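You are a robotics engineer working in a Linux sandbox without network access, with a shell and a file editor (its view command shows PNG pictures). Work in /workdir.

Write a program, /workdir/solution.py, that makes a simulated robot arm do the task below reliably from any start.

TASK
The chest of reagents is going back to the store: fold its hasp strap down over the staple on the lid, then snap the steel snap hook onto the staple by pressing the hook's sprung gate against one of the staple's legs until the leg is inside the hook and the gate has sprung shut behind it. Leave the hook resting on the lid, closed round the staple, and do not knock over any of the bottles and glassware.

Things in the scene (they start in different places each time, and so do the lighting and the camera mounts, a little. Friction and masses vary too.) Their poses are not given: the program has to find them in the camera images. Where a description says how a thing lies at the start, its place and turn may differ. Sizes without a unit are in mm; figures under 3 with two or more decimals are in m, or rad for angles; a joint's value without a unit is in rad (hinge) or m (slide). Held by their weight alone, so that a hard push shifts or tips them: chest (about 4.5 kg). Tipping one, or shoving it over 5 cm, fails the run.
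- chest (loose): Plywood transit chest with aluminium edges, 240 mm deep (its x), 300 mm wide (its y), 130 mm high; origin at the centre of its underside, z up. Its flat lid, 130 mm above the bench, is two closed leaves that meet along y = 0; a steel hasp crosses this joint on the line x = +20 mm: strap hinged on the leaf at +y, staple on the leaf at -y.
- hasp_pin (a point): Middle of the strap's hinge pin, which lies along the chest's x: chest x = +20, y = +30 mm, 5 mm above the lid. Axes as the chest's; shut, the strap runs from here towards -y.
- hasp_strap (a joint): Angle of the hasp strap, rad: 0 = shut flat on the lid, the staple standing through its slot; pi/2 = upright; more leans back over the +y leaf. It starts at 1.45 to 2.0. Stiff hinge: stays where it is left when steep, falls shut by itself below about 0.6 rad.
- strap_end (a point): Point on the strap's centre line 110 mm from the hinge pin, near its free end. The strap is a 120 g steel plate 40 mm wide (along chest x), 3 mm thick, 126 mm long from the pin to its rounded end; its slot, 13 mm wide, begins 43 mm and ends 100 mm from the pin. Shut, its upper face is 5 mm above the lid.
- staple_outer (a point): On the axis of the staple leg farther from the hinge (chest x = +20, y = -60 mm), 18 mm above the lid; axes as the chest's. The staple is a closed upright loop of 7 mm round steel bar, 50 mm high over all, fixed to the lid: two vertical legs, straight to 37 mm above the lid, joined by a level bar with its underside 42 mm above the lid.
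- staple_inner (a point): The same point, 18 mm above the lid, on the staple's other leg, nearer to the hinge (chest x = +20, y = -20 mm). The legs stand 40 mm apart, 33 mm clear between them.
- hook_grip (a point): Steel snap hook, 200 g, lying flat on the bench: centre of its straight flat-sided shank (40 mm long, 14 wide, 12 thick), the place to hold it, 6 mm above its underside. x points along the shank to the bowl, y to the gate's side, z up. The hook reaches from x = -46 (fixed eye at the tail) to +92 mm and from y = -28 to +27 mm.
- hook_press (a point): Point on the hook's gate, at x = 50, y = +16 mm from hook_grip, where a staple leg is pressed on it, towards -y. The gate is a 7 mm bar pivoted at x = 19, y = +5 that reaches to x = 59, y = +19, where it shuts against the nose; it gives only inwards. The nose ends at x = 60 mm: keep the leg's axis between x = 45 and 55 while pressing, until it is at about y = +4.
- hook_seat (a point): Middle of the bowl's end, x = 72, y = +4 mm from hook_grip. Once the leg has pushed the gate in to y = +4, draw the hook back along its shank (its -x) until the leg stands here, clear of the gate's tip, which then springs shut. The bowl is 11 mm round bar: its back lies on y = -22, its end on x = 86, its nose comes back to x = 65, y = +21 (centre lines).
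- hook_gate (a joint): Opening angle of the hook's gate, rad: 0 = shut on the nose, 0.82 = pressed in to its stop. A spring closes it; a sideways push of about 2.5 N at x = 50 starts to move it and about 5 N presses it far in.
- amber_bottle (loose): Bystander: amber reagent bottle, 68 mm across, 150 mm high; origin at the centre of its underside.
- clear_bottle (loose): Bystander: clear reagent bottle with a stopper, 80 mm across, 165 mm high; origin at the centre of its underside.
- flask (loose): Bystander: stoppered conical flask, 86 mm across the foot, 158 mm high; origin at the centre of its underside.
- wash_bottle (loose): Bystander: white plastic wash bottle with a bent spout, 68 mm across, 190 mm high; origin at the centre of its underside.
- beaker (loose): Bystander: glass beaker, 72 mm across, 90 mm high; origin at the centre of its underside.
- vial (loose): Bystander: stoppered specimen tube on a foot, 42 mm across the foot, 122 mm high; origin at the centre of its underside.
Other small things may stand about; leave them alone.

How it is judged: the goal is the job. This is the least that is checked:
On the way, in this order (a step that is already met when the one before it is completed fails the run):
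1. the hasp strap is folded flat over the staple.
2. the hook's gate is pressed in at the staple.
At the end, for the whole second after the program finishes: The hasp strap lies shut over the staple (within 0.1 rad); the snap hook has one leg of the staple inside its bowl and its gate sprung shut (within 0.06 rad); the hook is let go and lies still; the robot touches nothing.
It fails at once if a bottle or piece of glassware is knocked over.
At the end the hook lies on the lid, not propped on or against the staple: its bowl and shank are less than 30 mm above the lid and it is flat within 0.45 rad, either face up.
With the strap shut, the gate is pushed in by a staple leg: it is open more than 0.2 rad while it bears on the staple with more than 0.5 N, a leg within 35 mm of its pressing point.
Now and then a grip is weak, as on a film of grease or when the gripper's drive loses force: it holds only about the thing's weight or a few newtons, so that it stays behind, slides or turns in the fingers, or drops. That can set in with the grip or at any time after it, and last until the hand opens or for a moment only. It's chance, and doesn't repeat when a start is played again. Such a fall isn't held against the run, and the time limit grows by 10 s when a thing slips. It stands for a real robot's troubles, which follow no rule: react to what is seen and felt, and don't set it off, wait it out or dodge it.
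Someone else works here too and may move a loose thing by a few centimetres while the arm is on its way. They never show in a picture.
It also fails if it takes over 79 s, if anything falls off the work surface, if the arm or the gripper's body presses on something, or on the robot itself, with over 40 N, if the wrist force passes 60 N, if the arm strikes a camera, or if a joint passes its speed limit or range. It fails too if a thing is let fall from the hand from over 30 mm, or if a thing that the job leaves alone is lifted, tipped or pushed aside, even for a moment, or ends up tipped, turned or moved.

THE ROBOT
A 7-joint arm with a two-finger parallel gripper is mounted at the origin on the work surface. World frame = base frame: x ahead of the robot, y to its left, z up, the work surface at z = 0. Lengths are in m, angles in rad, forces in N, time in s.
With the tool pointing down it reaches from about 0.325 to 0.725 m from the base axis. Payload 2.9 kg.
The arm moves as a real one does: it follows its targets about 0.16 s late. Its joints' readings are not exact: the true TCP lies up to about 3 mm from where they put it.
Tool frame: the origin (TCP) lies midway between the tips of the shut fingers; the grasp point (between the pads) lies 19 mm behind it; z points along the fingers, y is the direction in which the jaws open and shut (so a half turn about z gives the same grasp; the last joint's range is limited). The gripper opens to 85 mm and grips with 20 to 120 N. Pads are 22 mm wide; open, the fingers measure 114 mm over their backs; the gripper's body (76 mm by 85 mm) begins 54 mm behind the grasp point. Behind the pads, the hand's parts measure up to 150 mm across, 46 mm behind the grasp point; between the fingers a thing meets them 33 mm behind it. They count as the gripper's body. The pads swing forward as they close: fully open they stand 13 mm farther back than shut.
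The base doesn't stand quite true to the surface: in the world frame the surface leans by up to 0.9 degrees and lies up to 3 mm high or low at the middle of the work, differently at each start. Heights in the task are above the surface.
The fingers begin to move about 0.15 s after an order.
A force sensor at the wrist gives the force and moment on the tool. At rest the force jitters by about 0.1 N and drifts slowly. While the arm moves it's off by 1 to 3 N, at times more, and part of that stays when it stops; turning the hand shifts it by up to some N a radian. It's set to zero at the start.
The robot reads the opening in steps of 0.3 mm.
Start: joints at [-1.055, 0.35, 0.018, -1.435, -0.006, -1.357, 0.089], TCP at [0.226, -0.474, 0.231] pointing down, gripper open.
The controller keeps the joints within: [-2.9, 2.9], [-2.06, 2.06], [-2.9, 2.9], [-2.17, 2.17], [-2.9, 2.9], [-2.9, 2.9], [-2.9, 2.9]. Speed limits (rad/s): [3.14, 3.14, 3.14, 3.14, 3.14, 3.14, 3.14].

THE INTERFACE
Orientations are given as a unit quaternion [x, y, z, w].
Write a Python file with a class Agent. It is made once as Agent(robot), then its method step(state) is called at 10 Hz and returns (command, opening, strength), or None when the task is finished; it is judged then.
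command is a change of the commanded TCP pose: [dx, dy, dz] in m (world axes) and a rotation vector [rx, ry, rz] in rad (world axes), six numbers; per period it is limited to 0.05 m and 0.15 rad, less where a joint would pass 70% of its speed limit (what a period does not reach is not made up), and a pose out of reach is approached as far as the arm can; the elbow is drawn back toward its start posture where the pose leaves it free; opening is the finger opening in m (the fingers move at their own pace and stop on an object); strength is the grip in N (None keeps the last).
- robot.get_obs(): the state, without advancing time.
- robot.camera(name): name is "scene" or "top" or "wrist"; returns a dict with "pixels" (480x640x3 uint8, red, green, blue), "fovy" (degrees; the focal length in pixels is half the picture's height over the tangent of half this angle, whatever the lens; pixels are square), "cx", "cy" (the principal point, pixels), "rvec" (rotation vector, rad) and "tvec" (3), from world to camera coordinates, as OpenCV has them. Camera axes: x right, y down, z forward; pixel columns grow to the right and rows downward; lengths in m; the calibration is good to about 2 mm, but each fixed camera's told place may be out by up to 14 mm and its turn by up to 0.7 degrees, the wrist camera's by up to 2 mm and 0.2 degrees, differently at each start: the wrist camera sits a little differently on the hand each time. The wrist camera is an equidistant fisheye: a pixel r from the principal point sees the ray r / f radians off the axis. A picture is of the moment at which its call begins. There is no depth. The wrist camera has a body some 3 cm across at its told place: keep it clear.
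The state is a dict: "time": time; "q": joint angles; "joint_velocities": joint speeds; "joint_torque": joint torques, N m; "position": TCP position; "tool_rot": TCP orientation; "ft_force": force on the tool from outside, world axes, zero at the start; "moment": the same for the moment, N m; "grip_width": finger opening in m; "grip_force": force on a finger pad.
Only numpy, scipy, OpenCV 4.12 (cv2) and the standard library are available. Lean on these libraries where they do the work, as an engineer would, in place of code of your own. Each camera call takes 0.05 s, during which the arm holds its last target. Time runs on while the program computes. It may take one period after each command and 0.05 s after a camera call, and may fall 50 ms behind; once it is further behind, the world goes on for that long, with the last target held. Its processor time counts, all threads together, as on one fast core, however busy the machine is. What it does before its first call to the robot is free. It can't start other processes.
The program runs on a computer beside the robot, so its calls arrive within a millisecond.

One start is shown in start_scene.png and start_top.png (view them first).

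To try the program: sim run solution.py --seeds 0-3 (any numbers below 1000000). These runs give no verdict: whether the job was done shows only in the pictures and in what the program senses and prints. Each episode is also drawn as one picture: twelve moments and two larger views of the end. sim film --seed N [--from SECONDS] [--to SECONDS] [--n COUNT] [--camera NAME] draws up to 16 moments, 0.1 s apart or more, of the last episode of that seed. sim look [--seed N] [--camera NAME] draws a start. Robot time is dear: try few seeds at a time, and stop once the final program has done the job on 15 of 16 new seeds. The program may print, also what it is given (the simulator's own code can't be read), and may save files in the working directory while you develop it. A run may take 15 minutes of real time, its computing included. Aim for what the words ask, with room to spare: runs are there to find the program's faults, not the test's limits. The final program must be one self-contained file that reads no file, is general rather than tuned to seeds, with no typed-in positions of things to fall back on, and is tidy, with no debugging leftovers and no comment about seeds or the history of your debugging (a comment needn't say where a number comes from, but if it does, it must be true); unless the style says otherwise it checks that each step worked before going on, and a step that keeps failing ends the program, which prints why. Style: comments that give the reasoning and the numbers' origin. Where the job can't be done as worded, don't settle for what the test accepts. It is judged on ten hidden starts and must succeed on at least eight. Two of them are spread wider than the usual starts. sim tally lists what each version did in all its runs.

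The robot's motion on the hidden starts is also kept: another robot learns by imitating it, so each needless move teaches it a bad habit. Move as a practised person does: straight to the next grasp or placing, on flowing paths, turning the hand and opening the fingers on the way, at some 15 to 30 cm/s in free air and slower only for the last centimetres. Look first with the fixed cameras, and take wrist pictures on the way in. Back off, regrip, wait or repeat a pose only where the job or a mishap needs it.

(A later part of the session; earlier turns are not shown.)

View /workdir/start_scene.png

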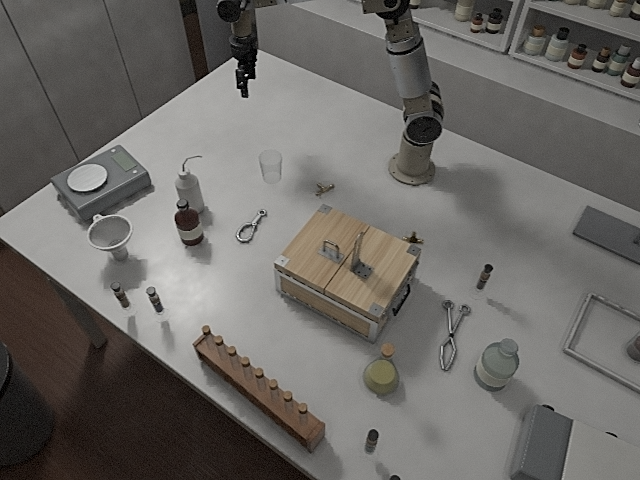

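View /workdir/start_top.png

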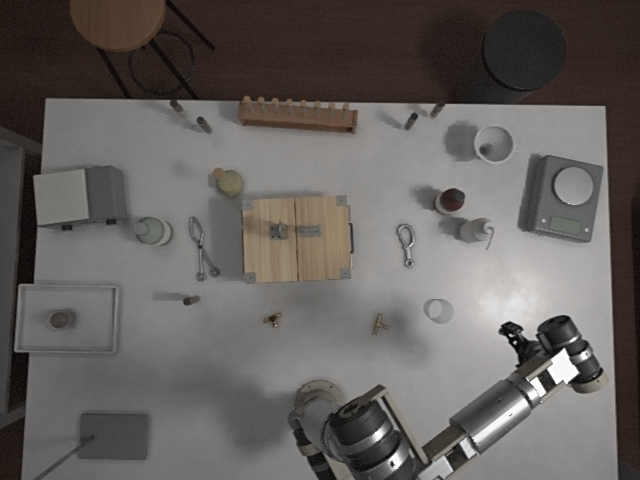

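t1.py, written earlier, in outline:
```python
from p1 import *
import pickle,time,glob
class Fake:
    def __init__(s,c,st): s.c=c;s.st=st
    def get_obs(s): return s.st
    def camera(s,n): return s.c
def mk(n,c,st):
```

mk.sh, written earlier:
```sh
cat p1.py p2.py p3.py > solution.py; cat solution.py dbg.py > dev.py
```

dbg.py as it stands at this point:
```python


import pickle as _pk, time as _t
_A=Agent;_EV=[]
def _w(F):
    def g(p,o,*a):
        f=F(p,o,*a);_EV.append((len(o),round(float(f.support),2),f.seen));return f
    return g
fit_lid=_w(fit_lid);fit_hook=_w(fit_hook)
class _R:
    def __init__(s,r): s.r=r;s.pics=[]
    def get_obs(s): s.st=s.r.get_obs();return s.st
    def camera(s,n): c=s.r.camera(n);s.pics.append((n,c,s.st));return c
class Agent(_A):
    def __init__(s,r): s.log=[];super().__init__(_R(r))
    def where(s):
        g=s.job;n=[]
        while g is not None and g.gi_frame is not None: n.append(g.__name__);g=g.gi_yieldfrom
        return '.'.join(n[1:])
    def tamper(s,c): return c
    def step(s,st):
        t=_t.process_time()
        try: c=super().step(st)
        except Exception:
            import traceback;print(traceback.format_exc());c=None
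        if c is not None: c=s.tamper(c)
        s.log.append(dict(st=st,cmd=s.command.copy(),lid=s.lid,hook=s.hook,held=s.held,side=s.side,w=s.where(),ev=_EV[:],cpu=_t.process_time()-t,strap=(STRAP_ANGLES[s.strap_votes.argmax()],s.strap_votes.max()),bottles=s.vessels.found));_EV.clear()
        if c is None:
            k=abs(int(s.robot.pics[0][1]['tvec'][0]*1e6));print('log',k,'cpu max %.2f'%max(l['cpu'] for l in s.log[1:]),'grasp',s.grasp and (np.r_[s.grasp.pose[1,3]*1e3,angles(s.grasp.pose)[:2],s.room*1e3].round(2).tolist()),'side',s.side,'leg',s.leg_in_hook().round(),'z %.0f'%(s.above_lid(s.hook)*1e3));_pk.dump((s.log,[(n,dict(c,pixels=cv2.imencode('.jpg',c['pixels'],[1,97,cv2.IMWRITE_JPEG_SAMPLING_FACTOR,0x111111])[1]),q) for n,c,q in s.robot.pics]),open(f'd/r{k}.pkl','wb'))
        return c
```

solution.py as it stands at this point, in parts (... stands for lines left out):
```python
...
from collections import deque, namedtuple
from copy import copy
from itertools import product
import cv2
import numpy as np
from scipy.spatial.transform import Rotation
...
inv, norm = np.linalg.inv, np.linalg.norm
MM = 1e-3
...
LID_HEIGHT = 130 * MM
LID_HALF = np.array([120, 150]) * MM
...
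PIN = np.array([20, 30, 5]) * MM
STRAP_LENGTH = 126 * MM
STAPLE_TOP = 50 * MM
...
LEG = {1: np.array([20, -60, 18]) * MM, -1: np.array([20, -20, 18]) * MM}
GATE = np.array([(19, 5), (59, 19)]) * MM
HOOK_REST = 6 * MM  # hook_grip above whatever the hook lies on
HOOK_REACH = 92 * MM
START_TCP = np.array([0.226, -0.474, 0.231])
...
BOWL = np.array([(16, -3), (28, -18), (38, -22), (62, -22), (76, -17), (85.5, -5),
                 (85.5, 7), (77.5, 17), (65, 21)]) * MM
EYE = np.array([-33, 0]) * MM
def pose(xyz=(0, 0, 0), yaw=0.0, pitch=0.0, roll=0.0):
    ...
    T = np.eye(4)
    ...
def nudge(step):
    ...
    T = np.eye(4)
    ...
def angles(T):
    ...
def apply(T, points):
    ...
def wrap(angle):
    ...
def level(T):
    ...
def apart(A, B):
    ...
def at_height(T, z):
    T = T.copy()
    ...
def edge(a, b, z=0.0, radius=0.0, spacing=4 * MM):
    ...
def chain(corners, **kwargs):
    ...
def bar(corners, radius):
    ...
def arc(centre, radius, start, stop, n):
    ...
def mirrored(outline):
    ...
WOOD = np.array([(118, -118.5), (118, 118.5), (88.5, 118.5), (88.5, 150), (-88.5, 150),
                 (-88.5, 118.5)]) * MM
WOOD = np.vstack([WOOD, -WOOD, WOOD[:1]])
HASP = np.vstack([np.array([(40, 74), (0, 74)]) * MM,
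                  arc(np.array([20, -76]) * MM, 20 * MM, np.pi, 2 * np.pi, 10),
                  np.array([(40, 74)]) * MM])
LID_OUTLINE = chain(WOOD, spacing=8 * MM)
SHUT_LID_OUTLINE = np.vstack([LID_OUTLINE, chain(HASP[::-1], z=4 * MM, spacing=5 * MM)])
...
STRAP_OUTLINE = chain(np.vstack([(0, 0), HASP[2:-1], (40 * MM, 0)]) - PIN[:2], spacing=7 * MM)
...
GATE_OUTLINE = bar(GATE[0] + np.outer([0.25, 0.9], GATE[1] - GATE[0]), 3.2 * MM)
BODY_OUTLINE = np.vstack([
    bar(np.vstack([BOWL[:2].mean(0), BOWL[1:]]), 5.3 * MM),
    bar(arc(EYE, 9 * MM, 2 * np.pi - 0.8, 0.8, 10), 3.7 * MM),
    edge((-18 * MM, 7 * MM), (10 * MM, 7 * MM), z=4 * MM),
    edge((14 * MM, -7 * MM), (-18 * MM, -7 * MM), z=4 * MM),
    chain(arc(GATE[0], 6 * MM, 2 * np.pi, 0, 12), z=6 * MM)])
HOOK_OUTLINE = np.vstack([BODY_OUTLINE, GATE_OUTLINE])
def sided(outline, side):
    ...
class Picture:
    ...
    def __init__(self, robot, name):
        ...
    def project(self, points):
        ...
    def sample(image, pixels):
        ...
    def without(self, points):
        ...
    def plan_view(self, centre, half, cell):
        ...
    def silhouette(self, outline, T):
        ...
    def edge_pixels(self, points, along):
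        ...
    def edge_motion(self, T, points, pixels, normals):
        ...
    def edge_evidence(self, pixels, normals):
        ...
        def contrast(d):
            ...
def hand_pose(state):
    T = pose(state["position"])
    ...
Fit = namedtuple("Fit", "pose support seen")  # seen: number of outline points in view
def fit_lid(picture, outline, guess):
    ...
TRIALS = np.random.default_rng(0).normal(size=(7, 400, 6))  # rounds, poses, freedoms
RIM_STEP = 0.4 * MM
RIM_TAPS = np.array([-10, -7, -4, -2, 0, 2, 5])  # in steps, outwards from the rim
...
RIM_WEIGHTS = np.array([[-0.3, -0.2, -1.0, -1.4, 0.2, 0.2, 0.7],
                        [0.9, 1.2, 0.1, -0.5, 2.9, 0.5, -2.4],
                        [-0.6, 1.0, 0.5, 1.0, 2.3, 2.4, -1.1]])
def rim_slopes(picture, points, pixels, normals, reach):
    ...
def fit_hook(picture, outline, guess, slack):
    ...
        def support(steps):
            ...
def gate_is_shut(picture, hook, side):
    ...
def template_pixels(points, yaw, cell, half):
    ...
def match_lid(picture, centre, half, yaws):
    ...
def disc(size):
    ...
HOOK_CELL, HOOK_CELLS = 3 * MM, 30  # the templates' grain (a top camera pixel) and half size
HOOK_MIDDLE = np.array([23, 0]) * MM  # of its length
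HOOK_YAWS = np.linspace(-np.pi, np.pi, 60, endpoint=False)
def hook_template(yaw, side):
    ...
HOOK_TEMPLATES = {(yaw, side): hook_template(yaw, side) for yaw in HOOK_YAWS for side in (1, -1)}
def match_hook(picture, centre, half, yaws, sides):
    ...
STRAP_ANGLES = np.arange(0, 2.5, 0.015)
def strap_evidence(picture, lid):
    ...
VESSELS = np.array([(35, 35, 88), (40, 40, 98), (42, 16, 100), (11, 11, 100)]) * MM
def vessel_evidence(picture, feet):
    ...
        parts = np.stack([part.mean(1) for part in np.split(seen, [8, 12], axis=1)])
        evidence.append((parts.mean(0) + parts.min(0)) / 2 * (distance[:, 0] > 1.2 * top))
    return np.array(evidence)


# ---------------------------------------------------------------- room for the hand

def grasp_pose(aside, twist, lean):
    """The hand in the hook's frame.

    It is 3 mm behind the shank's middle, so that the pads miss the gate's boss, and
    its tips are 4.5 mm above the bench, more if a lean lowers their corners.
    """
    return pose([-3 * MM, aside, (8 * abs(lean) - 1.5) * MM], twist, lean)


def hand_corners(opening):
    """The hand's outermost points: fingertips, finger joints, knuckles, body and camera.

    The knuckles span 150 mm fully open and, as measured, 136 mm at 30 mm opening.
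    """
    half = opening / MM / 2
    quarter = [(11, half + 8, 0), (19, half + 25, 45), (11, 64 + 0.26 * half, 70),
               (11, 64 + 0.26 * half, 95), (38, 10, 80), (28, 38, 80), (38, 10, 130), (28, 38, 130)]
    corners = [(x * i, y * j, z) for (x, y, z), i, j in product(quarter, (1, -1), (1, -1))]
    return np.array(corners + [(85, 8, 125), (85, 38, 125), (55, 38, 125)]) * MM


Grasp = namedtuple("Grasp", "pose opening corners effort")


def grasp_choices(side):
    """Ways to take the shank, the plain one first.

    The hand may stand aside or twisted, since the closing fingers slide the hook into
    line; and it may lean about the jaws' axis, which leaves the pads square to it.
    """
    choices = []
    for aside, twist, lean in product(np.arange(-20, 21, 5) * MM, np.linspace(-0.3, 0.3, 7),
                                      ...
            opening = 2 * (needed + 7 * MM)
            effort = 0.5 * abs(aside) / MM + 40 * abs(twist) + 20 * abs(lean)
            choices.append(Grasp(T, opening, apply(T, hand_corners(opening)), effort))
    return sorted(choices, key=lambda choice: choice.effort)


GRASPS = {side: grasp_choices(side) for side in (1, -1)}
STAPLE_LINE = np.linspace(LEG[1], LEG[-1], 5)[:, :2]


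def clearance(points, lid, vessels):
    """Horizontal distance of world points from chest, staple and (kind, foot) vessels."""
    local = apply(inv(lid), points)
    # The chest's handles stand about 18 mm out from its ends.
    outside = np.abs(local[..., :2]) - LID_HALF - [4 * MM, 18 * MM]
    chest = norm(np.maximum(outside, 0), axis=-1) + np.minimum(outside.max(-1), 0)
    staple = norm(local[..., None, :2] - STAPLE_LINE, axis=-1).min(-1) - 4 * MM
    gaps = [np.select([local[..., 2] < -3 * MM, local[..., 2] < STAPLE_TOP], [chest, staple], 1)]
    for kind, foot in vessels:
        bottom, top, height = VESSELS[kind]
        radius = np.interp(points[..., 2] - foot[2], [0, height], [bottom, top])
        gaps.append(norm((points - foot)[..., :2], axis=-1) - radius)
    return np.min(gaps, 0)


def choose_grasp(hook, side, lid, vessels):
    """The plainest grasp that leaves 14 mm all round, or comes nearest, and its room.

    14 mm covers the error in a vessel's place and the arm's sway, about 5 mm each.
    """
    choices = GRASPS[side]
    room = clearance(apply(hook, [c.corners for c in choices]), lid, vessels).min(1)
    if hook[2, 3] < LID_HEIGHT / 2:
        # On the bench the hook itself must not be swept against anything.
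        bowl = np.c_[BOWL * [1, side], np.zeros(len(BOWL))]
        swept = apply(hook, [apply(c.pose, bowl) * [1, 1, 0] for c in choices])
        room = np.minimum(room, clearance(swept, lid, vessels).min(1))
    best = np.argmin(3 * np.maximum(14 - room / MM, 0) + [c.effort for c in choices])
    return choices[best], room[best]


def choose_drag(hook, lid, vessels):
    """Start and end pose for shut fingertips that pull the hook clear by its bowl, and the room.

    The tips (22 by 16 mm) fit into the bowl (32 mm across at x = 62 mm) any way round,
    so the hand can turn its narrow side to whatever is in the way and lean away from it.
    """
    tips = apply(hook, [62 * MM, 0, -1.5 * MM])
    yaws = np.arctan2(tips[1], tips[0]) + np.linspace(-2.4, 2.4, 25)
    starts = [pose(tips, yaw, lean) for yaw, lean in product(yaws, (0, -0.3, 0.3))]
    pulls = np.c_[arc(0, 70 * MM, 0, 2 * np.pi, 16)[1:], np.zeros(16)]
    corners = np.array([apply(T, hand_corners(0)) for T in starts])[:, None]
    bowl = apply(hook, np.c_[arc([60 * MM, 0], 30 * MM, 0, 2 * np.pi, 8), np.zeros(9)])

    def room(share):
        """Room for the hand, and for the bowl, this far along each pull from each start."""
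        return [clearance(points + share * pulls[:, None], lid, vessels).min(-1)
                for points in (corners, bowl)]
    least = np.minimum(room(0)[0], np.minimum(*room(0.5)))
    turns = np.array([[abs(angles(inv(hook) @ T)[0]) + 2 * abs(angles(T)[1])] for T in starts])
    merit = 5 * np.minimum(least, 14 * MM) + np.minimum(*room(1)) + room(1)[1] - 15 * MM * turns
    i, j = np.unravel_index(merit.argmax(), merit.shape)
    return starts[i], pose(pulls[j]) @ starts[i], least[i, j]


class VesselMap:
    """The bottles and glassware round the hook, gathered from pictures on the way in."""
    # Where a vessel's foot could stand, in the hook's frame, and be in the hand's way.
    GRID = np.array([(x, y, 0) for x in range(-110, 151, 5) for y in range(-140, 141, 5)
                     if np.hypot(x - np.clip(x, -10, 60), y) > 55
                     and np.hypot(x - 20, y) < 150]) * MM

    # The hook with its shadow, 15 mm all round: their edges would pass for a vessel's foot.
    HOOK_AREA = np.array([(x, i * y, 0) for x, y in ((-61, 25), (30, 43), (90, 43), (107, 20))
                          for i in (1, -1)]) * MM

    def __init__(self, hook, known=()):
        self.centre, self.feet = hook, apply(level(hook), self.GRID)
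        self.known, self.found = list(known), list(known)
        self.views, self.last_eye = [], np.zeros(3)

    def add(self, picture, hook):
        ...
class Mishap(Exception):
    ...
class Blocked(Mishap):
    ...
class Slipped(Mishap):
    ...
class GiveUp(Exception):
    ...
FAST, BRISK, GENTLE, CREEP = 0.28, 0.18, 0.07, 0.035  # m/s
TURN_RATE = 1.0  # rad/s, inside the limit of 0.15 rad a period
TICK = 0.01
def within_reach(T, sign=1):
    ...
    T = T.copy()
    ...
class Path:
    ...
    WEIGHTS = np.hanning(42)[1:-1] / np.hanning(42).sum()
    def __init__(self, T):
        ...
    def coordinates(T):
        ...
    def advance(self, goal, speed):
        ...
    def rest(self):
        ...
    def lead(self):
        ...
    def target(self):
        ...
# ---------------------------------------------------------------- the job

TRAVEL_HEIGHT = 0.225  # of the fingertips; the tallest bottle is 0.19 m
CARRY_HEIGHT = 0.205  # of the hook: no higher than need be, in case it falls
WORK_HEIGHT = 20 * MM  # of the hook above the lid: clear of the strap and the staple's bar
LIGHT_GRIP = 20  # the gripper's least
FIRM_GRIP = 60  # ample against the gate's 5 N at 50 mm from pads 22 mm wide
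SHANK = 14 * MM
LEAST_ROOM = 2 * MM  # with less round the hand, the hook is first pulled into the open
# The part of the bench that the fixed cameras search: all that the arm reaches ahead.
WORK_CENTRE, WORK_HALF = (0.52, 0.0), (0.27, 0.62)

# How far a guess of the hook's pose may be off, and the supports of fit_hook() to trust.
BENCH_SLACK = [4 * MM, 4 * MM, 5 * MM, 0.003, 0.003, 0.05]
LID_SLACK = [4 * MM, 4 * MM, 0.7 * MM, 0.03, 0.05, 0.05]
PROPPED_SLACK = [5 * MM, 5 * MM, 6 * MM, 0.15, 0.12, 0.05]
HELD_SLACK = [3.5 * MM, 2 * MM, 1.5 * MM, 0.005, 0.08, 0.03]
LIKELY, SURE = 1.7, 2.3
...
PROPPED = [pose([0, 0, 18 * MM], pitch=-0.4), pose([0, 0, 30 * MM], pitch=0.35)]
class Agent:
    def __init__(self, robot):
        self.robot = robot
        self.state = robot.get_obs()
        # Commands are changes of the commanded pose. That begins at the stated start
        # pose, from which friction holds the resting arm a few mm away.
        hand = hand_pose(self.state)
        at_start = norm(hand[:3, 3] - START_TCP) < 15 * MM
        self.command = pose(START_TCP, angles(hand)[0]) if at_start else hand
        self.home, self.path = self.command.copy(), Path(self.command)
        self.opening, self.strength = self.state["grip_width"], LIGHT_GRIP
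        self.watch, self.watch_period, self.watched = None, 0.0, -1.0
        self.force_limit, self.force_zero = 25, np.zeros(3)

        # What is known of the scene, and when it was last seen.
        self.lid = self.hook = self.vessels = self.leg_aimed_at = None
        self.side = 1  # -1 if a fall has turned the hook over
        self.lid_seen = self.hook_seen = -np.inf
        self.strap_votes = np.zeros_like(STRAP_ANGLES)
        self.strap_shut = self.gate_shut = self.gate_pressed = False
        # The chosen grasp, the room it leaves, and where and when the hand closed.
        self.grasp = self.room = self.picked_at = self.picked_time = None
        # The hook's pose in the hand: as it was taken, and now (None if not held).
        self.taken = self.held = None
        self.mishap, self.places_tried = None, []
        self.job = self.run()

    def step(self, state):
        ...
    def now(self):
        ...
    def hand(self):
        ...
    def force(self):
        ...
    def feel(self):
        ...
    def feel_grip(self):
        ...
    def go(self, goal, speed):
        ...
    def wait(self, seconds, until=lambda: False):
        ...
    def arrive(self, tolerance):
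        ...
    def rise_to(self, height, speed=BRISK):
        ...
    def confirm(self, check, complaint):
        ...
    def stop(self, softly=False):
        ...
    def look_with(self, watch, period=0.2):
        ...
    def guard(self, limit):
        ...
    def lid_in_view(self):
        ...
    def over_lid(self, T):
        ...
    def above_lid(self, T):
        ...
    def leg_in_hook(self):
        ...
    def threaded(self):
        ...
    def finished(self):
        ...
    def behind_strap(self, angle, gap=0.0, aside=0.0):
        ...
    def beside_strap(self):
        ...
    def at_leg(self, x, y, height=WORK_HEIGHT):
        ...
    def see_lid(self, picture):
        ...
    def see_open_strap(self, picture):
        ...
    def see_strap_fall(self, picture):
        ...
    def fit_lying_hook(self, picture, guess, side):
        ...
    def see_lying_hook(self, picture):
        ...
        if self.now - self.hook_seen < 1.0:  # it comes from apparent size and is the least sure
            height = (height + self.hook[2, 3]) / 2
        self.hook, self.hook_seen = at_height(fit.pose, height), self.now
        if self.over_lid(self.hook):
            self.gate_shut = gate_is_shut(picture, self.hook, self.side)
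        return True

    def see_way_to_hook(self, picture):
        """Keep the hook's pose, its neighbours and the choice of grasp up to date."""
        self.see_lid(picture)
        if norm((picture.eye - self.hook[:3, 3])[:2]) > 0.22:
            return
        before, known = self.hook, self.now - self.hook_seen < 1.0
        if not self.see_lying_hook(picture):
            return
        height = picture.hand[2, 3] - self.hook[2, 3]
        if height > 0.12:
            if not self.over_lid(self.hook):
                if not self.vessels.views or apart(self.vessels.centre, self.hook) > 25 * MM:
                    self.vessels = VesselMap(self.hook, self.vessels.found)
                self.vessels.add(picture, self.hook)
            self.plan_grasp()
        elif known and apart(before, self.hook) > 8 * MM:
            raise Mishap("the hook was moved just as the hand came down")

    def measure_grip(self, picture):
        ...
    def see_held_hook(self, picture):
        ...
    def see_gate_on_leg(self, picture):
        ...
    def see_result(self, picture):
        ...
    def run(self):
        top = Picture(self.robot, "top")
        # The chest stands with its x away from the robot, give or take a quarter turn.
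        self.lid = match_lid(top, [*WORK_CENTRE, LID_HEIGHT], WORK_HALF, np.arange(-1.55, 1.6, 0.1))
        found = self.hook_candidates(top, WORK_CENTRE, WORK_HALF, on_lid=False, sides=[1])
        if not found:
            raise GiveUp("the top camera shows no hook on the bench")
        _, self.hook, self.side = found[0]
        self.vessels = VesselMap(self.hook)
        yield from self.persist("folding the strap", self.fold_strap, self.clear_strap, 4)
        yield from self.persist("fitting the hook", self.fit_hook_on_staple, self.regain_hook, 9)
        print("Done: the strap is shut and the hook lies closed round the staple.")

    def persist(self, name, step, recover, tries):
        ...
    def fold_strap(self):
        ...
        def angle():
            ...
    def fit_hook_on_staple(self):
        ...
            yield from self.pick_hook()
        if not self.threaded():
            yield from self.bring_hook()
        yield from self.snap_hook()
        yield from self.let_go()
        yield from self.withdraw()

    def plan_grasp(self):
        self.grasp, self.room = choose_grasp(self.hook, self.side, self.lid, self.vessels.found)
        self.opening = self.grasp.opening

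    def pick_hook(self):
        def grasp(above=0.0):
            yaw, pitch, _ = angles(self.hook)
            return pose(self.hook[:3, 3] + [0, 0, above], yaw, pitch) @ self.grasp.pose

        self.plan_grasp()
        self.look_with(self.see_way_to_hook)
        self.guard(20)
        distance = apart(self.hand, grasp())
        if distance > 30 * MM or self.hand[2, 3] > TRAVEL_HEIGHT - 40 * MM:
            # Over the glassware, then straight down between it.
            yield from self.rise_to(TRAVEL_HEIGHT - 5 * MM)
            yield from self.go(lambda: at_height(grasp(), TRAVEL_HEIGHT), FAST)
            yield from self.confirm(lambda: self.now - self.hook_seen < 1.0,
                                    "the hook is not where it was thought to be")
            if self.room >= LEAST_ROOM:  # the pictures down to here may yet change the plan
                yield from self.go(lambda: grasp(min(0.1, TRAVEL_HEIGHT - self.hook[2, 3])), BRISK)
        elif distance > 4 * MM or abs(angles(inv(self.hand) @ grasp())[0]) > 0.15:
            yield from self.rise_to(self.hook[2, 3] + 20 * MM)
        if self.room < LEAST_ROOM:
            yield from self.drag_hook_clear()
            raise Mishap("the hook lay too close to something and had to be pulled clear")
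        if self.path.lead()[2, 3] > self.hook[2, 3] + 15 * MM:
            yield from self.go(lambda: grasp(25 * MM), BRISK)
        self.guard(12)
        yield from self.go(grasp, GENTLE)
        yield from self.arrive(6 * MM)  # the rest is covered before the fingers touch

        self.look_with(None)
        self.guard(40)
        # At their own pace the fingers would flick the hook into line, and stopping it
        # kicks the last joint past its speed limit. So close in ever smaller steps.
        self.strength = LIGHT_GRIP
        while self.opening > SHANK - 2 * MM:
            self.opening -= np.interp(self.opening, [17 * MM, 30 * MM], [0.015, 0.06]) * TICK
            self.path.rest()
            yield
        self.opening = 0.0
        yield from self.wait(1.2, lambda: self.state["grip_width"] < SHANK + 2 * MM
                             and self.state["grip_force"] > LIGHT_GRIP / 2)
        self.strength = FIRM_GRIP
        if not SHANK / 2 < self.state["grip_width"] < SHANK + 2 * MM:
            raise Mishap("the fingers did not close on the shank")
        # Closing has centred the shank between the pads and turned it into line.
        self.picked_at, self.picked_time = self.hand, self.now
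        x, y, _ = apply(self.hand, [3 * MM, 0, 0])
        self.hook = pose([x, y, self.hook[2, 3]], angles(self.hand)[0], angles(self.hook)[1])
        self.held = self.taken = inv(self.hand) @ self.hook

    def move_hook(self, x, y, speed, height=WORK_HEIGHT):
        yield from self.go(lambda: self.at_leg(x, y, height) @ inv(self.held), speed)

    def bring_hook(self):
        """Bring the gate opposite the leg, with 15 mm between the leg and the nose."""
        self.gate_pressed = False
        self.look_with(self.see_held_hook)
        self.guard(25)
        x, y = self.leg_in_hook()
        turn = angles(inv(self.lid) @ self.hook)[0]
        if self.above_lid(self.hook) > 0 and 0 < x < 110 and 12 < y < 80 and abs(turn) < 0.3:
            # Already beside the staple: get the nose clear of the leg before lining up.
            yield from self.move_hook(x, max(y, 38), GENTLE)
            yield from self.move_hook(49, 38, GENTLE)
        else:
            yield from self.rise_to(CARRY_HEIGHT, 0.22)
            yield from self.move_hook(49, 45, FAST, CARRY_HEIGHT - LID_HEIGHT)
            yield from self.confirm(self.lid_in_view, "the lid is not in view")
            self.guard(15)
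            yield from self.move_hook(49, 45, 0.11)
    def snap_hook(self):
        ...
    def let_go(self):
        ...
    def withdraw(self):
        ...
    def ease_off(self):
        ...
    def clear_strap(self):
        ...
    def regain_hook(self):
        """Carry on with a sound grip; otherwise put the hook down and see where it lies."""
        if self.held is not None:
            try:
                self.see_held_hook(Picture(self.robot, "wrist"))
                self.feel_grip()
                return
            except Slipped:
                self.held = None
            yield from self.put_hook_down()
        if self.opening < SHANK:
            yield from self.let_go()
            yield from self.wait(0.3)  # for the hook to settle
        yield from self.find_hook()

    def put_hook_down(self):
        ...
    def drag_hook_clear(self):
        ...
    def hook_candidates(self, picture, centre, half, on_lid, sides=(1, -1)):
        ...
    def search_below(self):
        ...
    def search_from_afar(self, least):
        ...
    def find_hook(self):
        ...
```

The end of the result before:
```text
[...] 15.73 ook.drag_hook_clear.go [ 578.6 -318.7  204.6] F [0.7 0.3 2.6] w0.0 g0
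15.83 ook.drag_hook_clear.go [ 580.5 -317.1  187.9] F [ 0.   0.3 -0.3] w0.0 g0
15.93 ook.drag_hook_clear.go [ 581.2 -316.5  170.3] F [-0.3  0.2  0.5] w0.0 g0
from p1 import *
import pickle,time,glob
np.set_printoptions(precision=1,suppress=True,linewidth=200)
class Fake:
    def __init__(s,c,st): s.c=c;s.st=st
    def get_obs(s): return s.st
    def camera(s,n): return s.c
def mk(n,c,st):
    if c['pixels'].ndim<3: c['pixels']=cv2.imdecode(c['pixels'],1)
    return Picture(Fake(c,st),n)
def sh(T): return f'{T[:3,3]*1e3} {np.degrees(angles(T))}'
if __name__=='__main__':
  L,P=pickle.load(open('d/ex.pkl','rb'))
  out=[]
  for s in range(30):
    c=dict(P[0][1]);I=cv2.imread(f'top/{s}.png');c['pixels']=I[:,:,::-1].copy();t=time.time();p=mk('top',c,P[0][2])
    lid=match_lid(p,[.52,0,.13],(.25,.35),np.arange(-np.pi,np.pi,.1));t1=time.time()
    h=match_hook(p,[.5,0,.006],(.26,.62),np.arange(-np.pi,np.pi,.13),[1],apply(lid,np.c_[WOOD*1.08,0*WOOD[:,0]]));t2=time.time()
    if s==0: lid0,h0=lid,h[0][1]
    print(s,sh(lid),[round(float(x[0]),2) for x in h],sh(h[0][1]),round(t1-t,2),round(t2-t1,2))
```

```bash
cd /workdir && cat > hd.py <<'E'
from t1 import *
L,P=pickle.load(open('d/r4883.pkl','rb'))
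lid=min(L,key=lambda l:abs(l['st']['time']-13.23))['lid']
ps=[]
for t in (10.17,13.48,23.5,25.0):
    x=min(P,key=lambda x:abs(x[2]['time']-t));ps.append((mk(*x),x[1]['pixels'][:,:,::-1].copy(),x[2]['time']))
if __name__=='__main__':
    print([(t,apply(inv(lid),p.eye)*1e3) for p,I,t in ps])
    o=[cv2.resize(I,None,fx=1.5,fy=1.5,interpolation=cv2.INTER_CUBIC) for p,I,t in ps]
    cv2.imwrite('m.png',np.vstack([np.hstack(o[:2]),np.hstack(o[2:])]))
E
python3 hd.py; ls top | wc -l; ls d | wc -l
```

View /workdir/m.png

```text
[(10.1667, array([ -20.1, -181.8,   32.3])), (13.4833, array([ -34.7, -194.8,  237.7])), (23.5833, array([ -66.8, -224. ,  245.4])), (25.0833, array([ -79.2, -217.7,   33.7]))]
70
34
```

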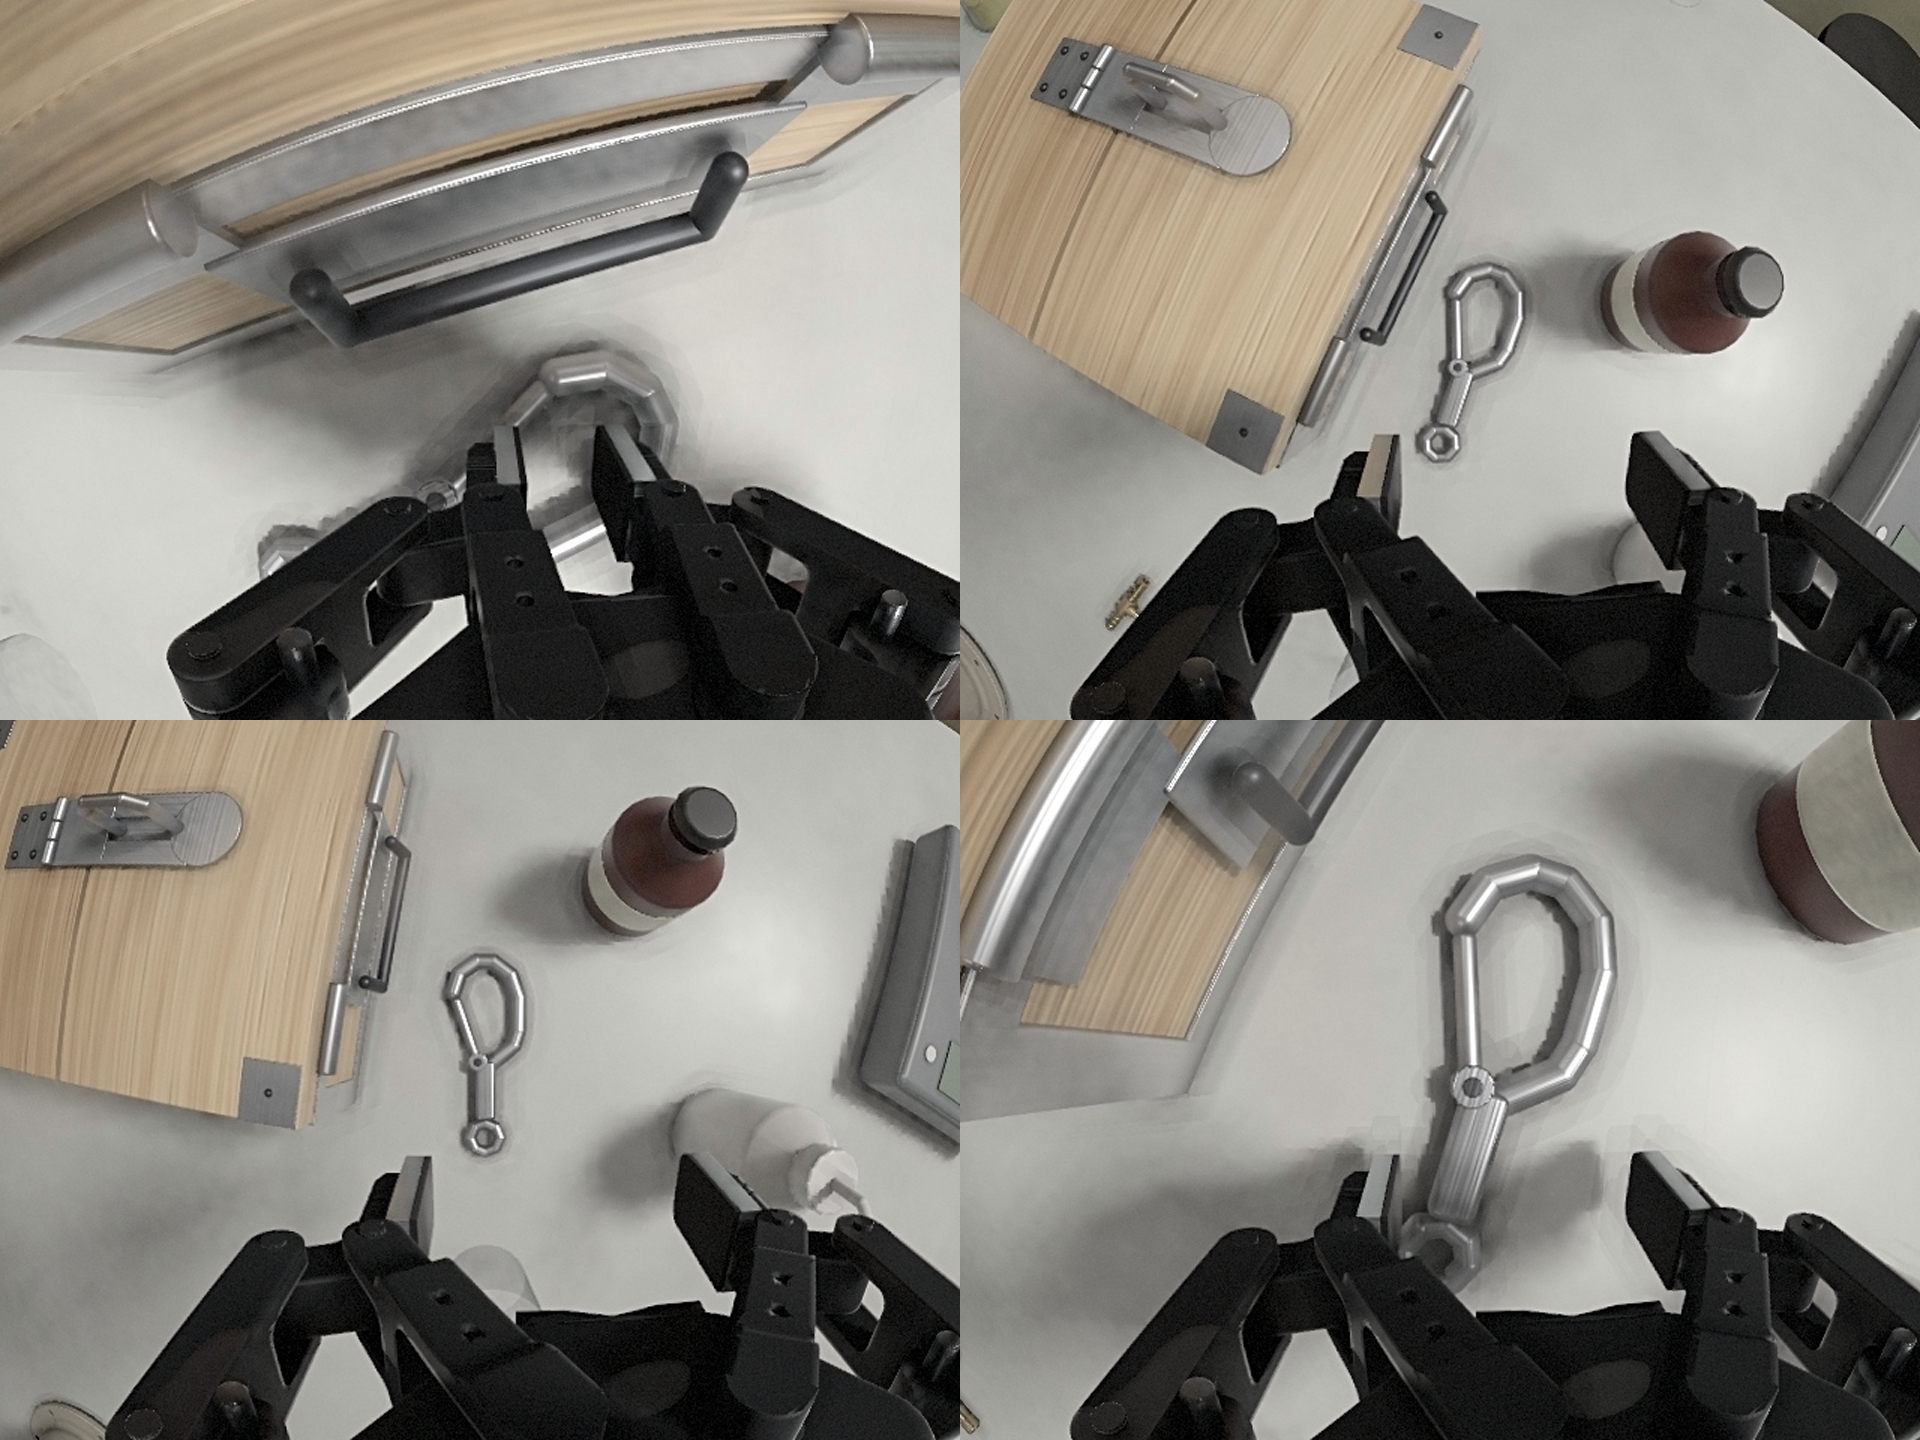

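```bash
cd /workdir && cat > hd2.py <<'E'
from hd import *
def tri(obs):
    A=np.zeros((3,3));b=np.zeros(3)
    for u,v in obs:
        i=int(u>=960)+2*int(v>=720);p=ps[i][0];d=(np.array([u%960,v%720])/1.5-p.centre)/p.focal;r=norm(d)
        w=inv(p.from_world)[:3,:3]@np.r_[d/r*np.sin(r),np.cos(r)];M=np.eye(3)-np.outer(w,w);A+=M;b+=M@p.eye
    return apply(inv(lid),np.linalg.solve(A,b))*1e3
print('handle top',tri([(312,287),(1368,335),(368,984),(1248,778)]))
print('handle low',tri([(345,328),(1380,339),(381,987),(1300,828)]))
print('hinge inner',tri([(170,218),(1339,343),(338,987)]))
print('hinge outer',tri([(1308,423),(326,1073),(975,965)]))
print('corner',tri([(1272,473),(303,1128)]),tri([(1190,1095),(360,1100)]))
E
python3 hd2.py; grep -l "top/" *.py
```

```text
handle top [ -42.5 -158.5  -63.4]
handle low [ -42.2 -163.4  -85.8]
hinge inner [ -49.6 -152.3  -25.7]
hinge outer [ -92.3 -153.9  -24.2]
corner [-118.3 -149.5  -10.5] [-116.3 -155.  -120. ]
t1.py
t2.py
t3.py
```

```bash
cd /workdir && cp p2.py p2_v25.bak && cp p3.py p3_v25.bak && python3 - <<'E'
def rep(f,a,b):
    s=open(f).read(); assert s.count(a)==1,(f,a); open(f,'w').write(s.replace(a,b))
def between(f,a,b,new):
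    s=open(f).read(); assert s.count(a)==1,(f,a); i=s.index(a); j=s.index(b,i); open(f,'w').write(s[:i]+new+s[j:])
between('p2.py','STAPLE_LINE =','    for kind, foot in vessels:','''# The chest as boxes in the lid frame: centre x and y, half sizes and top. They are its
# trimmed body, the hinges and handles on its ends (measured in wrist pictures), the staple.
CHEST_BOXES = np.array([(0, 0, 124, 154, -3), (0, 0, 95, 161, -18), (0, 0, 47, 168, -60),
                        (20, -40, 4, 24, 50)]) * MM


def clearance(points, lid, vessels=()):
    """Horizontal distance of world points from the chest and from (kind, foot) vessels."""
    x, y, z = np.moveaxis(apply(inv(lid), points), -1, 0)
    gaps = []
    for mid_x, mid_y, half_x, half_y, top in CHEST_BOXES:
        gaps.append(np.where(z < top, np.maximum(abs(x - mid_x) - half_x,
                                                 abs(y - mid_y) - half_y), 1))
''')
rep('p2.py','''        radius = np.interp(points[..., 2] - foot[2], [0, height], [bottom, top])
        gaps.append(norm((points - foot)[..., :2], axis=-1) - radius)
''','''        x, y, z = np.moveaxis(points - foot, -1, 0)
        gaps.append(np.sqrt(x * x + y * y) - np.interp(z, [0, height], [bottom, top]))
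''')
rep('p2.py','''Grasp = namedtuple("Grasp", "pose opening corners effort")
''','''Grasp = namedtuple("Grasp", "pose opening corners effort")
# Where the hand goes down, in the hook's frame, and the room that leaves it. With a pull
# (a shift in the world frame) it does not grip but draws the hook into the open.
Plan = namedtuple("Plan", "pose opening room pull")
''')
rep('p2.py',', or comes nearest, and its room.',', or comes nearest to it.')
rep('p2.py','return choices[best], room[best]','return Plan(choices[best].pose, choices[best].opening, room[best], None)')
between('p2.py','def choose_drag','    # The hook with its shadow','''# The shut tips (22 by 16 mm) fit into the bowl (32 mm across at x = 62 mm) any way round,
# so the hand can turn its narrow side to whatever is in the way and lean away from it.
BOWL_MIDDLE = np.array([62, 0, 0]) * MM
DRAG_TURNS = np.array(list(product(np.linspace(-2.4, 2.4, 17), (0, -0.3, 0.3))))
DRAG_POSES = [pose(BOWL_MIDDLE + [0, 0, tip_height(lean)], yaw, lean) for yaw, lean in DRAG_TURNS]
DRAG_CORNERS = np.array([apply(T, hand_corners(0)) for T in DRAG_POSES])
PULLS = np.c_[arc(0, 70 * MM, 0, 2 * np.pi, 16)[1:], np.zeros(16)]


def choose_drag(hook, lid, vessels, hand):
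    """The way to pull the hook clear by its bowl that has most room and least turning."""
    corners = apply(hook, DRAG_CORNERS)[:, None]
    bowl = apply(hook, np.c_[arc(BOWL_MIDDLE[:2], 30 * MM, 0, 2 * np.pi, 8), np.zeros(9)])

    def room(points, shifts):
        return clearance(points + shifts[:, None], lid, vessels).min(-1)
    hand_at_end, bowl_at_end = room(corners, PULLS), room(bowl, PULLS)
    least = np.minimum(np.minimum(room(corners, np.zeros((1, 3))), hand_at_end),
                       np.minimum(room(corners, PULLS / 2), room(bowl, PULLS / 2)))
    yaws, leans = DRAG_TURNS.T
    turning = abs(yaws) + abs(yaws - angles(inv(hook) @ hand)[0]) + 2 * abs(leans)
    merit = (5 * np.minimum(least, 14 * MM) + np.minimum(hand_at_end, bowl_at_end) + bowl_at_end
             - 15 * MM * turning[:, None])
    outwards = np.arctan2(hook[1, 3], hook[0, 3])
    merit[abs(wrap(angles(hook)[0] + yaws - outwards)) > 2.5] = -np.inf  # the last joint's range
    i, j = np.unravel_index(merit.argmax(), merit.shape)
    return Plan(DRAG_POSES[i], 0.0, least[i, j], PULLS[j])


class VesselMap:
    """The bottles and glassware round the hook, gathered from pictures on the way in."""
''')
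between('p2.py','    def __init__(self, hook, known=()):','        self.known, self.found','''    def __init__(self, hook, lid, radius, known=()):
        # Where a vessel could stand: within radius, but not on the hook or in the chest.
        x, y = np.mgrid[-radius:radius:5 * MM, -radius:radius:5 * MM].reshape(2, -1)
        feet = apply(level(hook), np.c_[x + HOOK_MIDDLE[0], y, np.zeros_like(x)])
        self.feet = feet[(np.hypot(x, y) < radius) & (clearance(feet, lid) > 10 * MM)
                         & (np.hypot(np.maximum(abs(x) - 35 * MM, 0), y) > 55 * MM)]
        self.centre, self.radius = hook, radius
''')
between('p2.py','def grasp_pose','def hand_corners','''def tip_height(lean):
    """Height over hook_grip: 4.5 mm above the bench, more if a lean lowers the tips' corners."""
    return (8 * abs(lean) - 1.5) * MM


def grasp_pose(aside, twist, lean):
    """The hand in the hook's frame: 3 mm back, so that the pads miss the gate's boss."""
    return pose([-3 * MM, aside, tip_height(lean)], twist, lean)


''')
f='p3.py'
rep(f,'''LEAST_ROOM = 2 * MM  # with less round the hand, the hook is first pulled into the open
''','')
rep(f,'''        # The chosen grasp, the room it leaves, and where and when the hand closed.
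        self.grasp = self.room = self.picked_at''','''        # How the hook is to be taken, and where and when the hand closed on it.
        self.plan = self.picked_at''')
rep(f,'self.vessels = VesselMap(self.hook)\n','self.vessels = VesselMap(self.hook, self.lid, GRASP_SURROUNDS)\n')
rep(f,'''SHANK = 14 * MM
''','''SHANK = 14 * MM
# How far from the hook's middle a vessel can stand and yet be in the hand's way.
GRASP_SURROUNDS, DRAG_SURROUNDS = 0.15, 0.23
''')
rep(f,'''                if not self.vessels.views or apart(self.vessels.centre, self.hook) > 25 * MM:
                    self.vessels = VesselMap(self.hook, self.vessels.found)
                self.vessels.add(picture, self.hook)
''','''                self.see_vessels(picture)
''')
rep(f,'''    def see_way_to_hook(self''','''    def see_vessels(self, picture):
        radius = GRASP_SURROUNDS if self.plan.pull is None else DRAG_SURROUNDS
        old = self.vessels
        if not old.views or old.radius < radius or apart(old.centre, self.hook) > 25 * MM:
            self.vessels = VesselMap(self.hook, self.lid, radius, old.found)
        self.vessels.add(picture, self.hook)

    def see_way_to_hook(self''')
between(f,'    def plan_grasp(self):','        self.guard(40)','''    def plan_grasp(self):
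        """Grip the hook where it lies if that leaves about 5 mm; else first pull it clear."""
        plan = choose_grasp(self.hook, self.side, self.lid, self.vessels.found)
        # The estimates wander by some 3 mm; that alone should not change a plan under way.
        lead, enough = self.path.lead(), 5 * MM
        if self.plan and self.lined_up():
            enough = 1 * MM if self.plan.pull is None else 14 * MM
        if plan.room < enough:
            drag = choose_drag(level(self.hook), self.lid, self.vessels.found, lead)
            plan = max(plan, drag, key=lambda p: p.room)
        self.plan, self.opening = plan, plan.opening

    def at_hook(self, above=0.0):
        yaw, pitch, _ = angles(self.hook)
        return pose(self.hook[:3, 3] + [0, 0, above], yaw, pitch) @ self.plan.pose

    def lined_up(self, distance=45 * MM, turn=0.7):
        """Is the hand over its planned place? By default, as near as one grasp is to another."""
        lead, goal = self.path.lead(), self.at_hook()
        return apart(lead, goal) < distance and abs(angles(inv(lead) @ goal)[0]) < turn

    def reach_for_hook(self):
        self.plan_grasp()
        self.look_with(self.see_way_to_hook)
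        self.guard(20)
        if not self.lined_up(30 * MM) or self.path.lead()[2, 3] > TRAVEL_HEIGHT - 40 * MM:
            # Over the glassware, then straight down between it.
            yield from self.rise_to(TRAVEL_HEIGHT - 5 * MM)
            yield from self.go(lambda: at_height(self.at_hook(), TRAVEL_HEIGHT), FAST)
            yield from self.confirm(lambda: self.now - self.hook_seen < 1.0,
                                    "the hook is not where it was thought to be")
            yield from self.go(lambda: at_height(self.at_hook(), TRAVEL_HEIGHT), FAST)
        elif not self.lined_up(4 * MM, 0.15):
            yield from self.rise_to(self.hook[2, 3] + 20 * MM)
        if self.path.lead()[2, 3] > self.hook[2, 3] + 15 * MM:
            for _ in self.go(lambda: self.at_hook(25 * MM), BRISK):
                if not self.lined_up() or self.plan.room < 0:
                    raise Mishap("the way down to the hook is not free")
                yield
        self.guard(12)
        yield from self.go(self.at_hook, GENTLE)
        yield from self.arrive(6 * MM)  # the rest is covered before the fingers touch
        self.look_with(None)

    def pull_hook_clear(self):
        pull = self.plan.pull
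        end = pose(pull) @ self.path.lead()
        self.guard(15)
        yield from self.go(lambda: end, GENTLE)
        yield from self.arrive(15 * MM)
        # Like a trailer the hook swings in behind its bowl, about halving tan(angle / 2).
        heading = np.arctan2(pull[1], pull[0])
        angle = 2 * np.arctan(np.tan((angles(self.hook)[0] - heading) / 2) / 2)
        self.hook = pose(apply(self.hook, BOWL_MIDDLE) + pull, heading + angle) @ pose(-BOWL_MIDDLE)
        self.plan = None
        yield from self.rise_to(TRAVEL_HEIGHT - 5 * MM, FAST)

    def pick_hook(self):
        for _ in range(3):
            yield from self.reach_for_hook()
            if self.plan.pull is None:
                break
            print(f"{self.now:.1f} s: no room to grip the hook where it lies; pulling it clear.")
            yield from self.pull_hook_clear()
        else:
            raise GiveUp("the hook cannot be pulled clear")

''')
rep(f,'''        if self.opening < SHANK:
            yield from self.let_go()''','''        if self.opening < SHANK and self.plan and self.plan.pull is None:
            yield from self.let_go()''')
E
sed -i "s/s.grasp and (np.r_\[s.grasp.pose\[1,3\]\*1e3,angles(s.grasp.pose)\[:2\],s.room\*1e3\]/s.plan and (np.r_[s.plan.pose[1,3]*1e3,angles(s.plan.pose)[:2],s.plan.room*1e3]/; s/bottles=s.vessels.found/bottles=s.vessels.found,plan=s.plan and tuple(s.plan)/" dbg.py
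sh mk.sh; awk 'length>100{print FILENAME": "FNR}' solution.py; grep -n -e 'self\.grasp' -e 'self\.room' -e STAPLE_LINE solution.py
python3 - <<'E'
import t1,glob,pickle,time
from solution import *
for f in glob.glob('d/r*.pkl'):
    L,P=pickle.load(open(f,'rb'))
    ls=[l for l in L if 'pick_hook' in l['w'] and l['ev'] and l['st']['position'][2]>.12 and l['st']['time']<8.5]
    if not ls: continue
    l=ls[-1];out=[]
    for R in (.15,.23):
        V=VesselMap(l['hook'],l['lid'],R);dt=0
        for k in ls:
            x=min(P,key=lambda x:abs(x[2]['time']-k['st']['time']));p=t1.mk(*x)
            if norm((p.eye-l['hook'][:3,3])[:2])<.22: t=time.process_time();V.add(p,l['hook']);dt=time.process_time()-t
        g=choose_grasp(l['hook'],1,l['lid'],V.found);t=time.process_time();d=choose_drag(level(l['hook']),l['lid'],V.found,l['cmd'])
        out+=[len(V.feet),'%.3f'%dt,len(V.found),'room %.0f drag %.0f %.3f |'%(g.room*1e3,d.room*1e3,time.process_time()-t)]
    print(f,*out)
E
```

```text
d/r26773.pkl 1777 0.045 1 room 33 drag 29 0.005 | 4708 0.111 2 room 33 drag 29 0.006 |
d/r12270.pkl 2125 0.051 1 room 38 drag 15 0.005 | 5775 0.156 3 room 38 drag 15 0.007 |
d/r24850.pkl 1616 0.038 1 room 24 drag 16 0.005 | 4495 0.113 1 room 24 drag 16 0.005 |
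d/r13062.pkl 2125 0.054 2 room 39 drag 17 0.008 | 5857 0.139 3 room 39 drag 17 0.007 |
d/r6883.pkl 2125 0.056 3 room 15 drag 21 0.007 | 5810 0.165 6 room 15 drag 17 0.011 |
d/r23665.pkl 2125 0.052 0 room 288 drag 344 0.004 | 5937 0.145 2 room 64 drag 56 0.006 |
d/r21633.pkl 2110 0.044 2 room 17 drag 12 0.006 | 5420 0.126 3 room 17 drag 12 0.006 |
d/r33338.pkl 1708 0.046 2 room 14 drag 12 0.007 | 4703 0.132 2 room 14 drag 15 0.007 |
d/r24020.pkl 2059 0.055 2 room 15 drag 32 0.007 | 5249 0.134 3 room 15 drag 16 0.009 |
d/r6572.pkl 1914 0.054 1 room 51 drag 48 0.006 | 4877 0.123 2 room 51 drag 38 0.007 |
d/r30850.pkl 2125 0.051 2 room 15 drag 32 0.006 | 5739 0.141 5 room 15 drag 23 0.009 |
d/r872.pkl 1918 0.045 1 room 54 drag 50 0.005 | 4975 0.126 3 room 54 drag 50 0.008 |
d/r2638.pkl 2125 0.056 1 room 14 drag 32 0.005 | 5937 0.162 1 room 14 drag 32 0.005 |
d/r31457.pkl 2125 0.053 1 room 42 drag 40 0.007 | 5362 0.140 1 room 42 drag 40 0.006 |
d/r6034.pkl 2125 0.058 1 room 62 drag 106 0.005 | 5785 0.152 2 room 59 drag 21 0.006 |
d/r9596.pkl 2125 0.058 1 room 53 drag 41 0.006 | 5937 0.155 1 room 53 drag 41 0.005 |
d/r1638.pkl 2094 0.056 2 room 18 drag 17 0.007 | 5392 0.139 5 room 18 drag 17 0.010 |
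d/r6452.pkl 2125 0.055 2 room 17 drag 12 0.006 | 5806 0.158 7 room 17 drag 12 0.013 |
d/r4883.pkl 1357 0.034 1 room -1 drag 12 0.005 | 4194 0.105 1 room -1 drag 12 0.006 |
d/r9407.pkl 2125 0.051 1 room 12 drag 34 0.005 | 5932 0.165 3 room 12 drag 23 0.007 |
d/r16374.pkl 1542 0.037 0 room 10 drag 28 0.004 | 4405 0.111 5 room 10 drag 16 0.010 |
d/r24660.pkl 1580 0.041 1 room 31 drag 14 0.005 | 4443 0.112 3 room 31 drag 14 0.007 |
d/r17456.pkl 2125 0.054 0 room 200 drag 194 0.004 | 5937 0.153 4 room 85 drag 63 0.009 |
d/r18528.pkl 2125 0.049 3 room 33 drag 64 0.007 | 5828 0.136 1 room 53 drag 79 0.005 |
d/r12923.pkl 1973 0.054 1 room 31 drag 20 0.006 | 4944 0.124 1 room 31 drag 20 0.005 |
```

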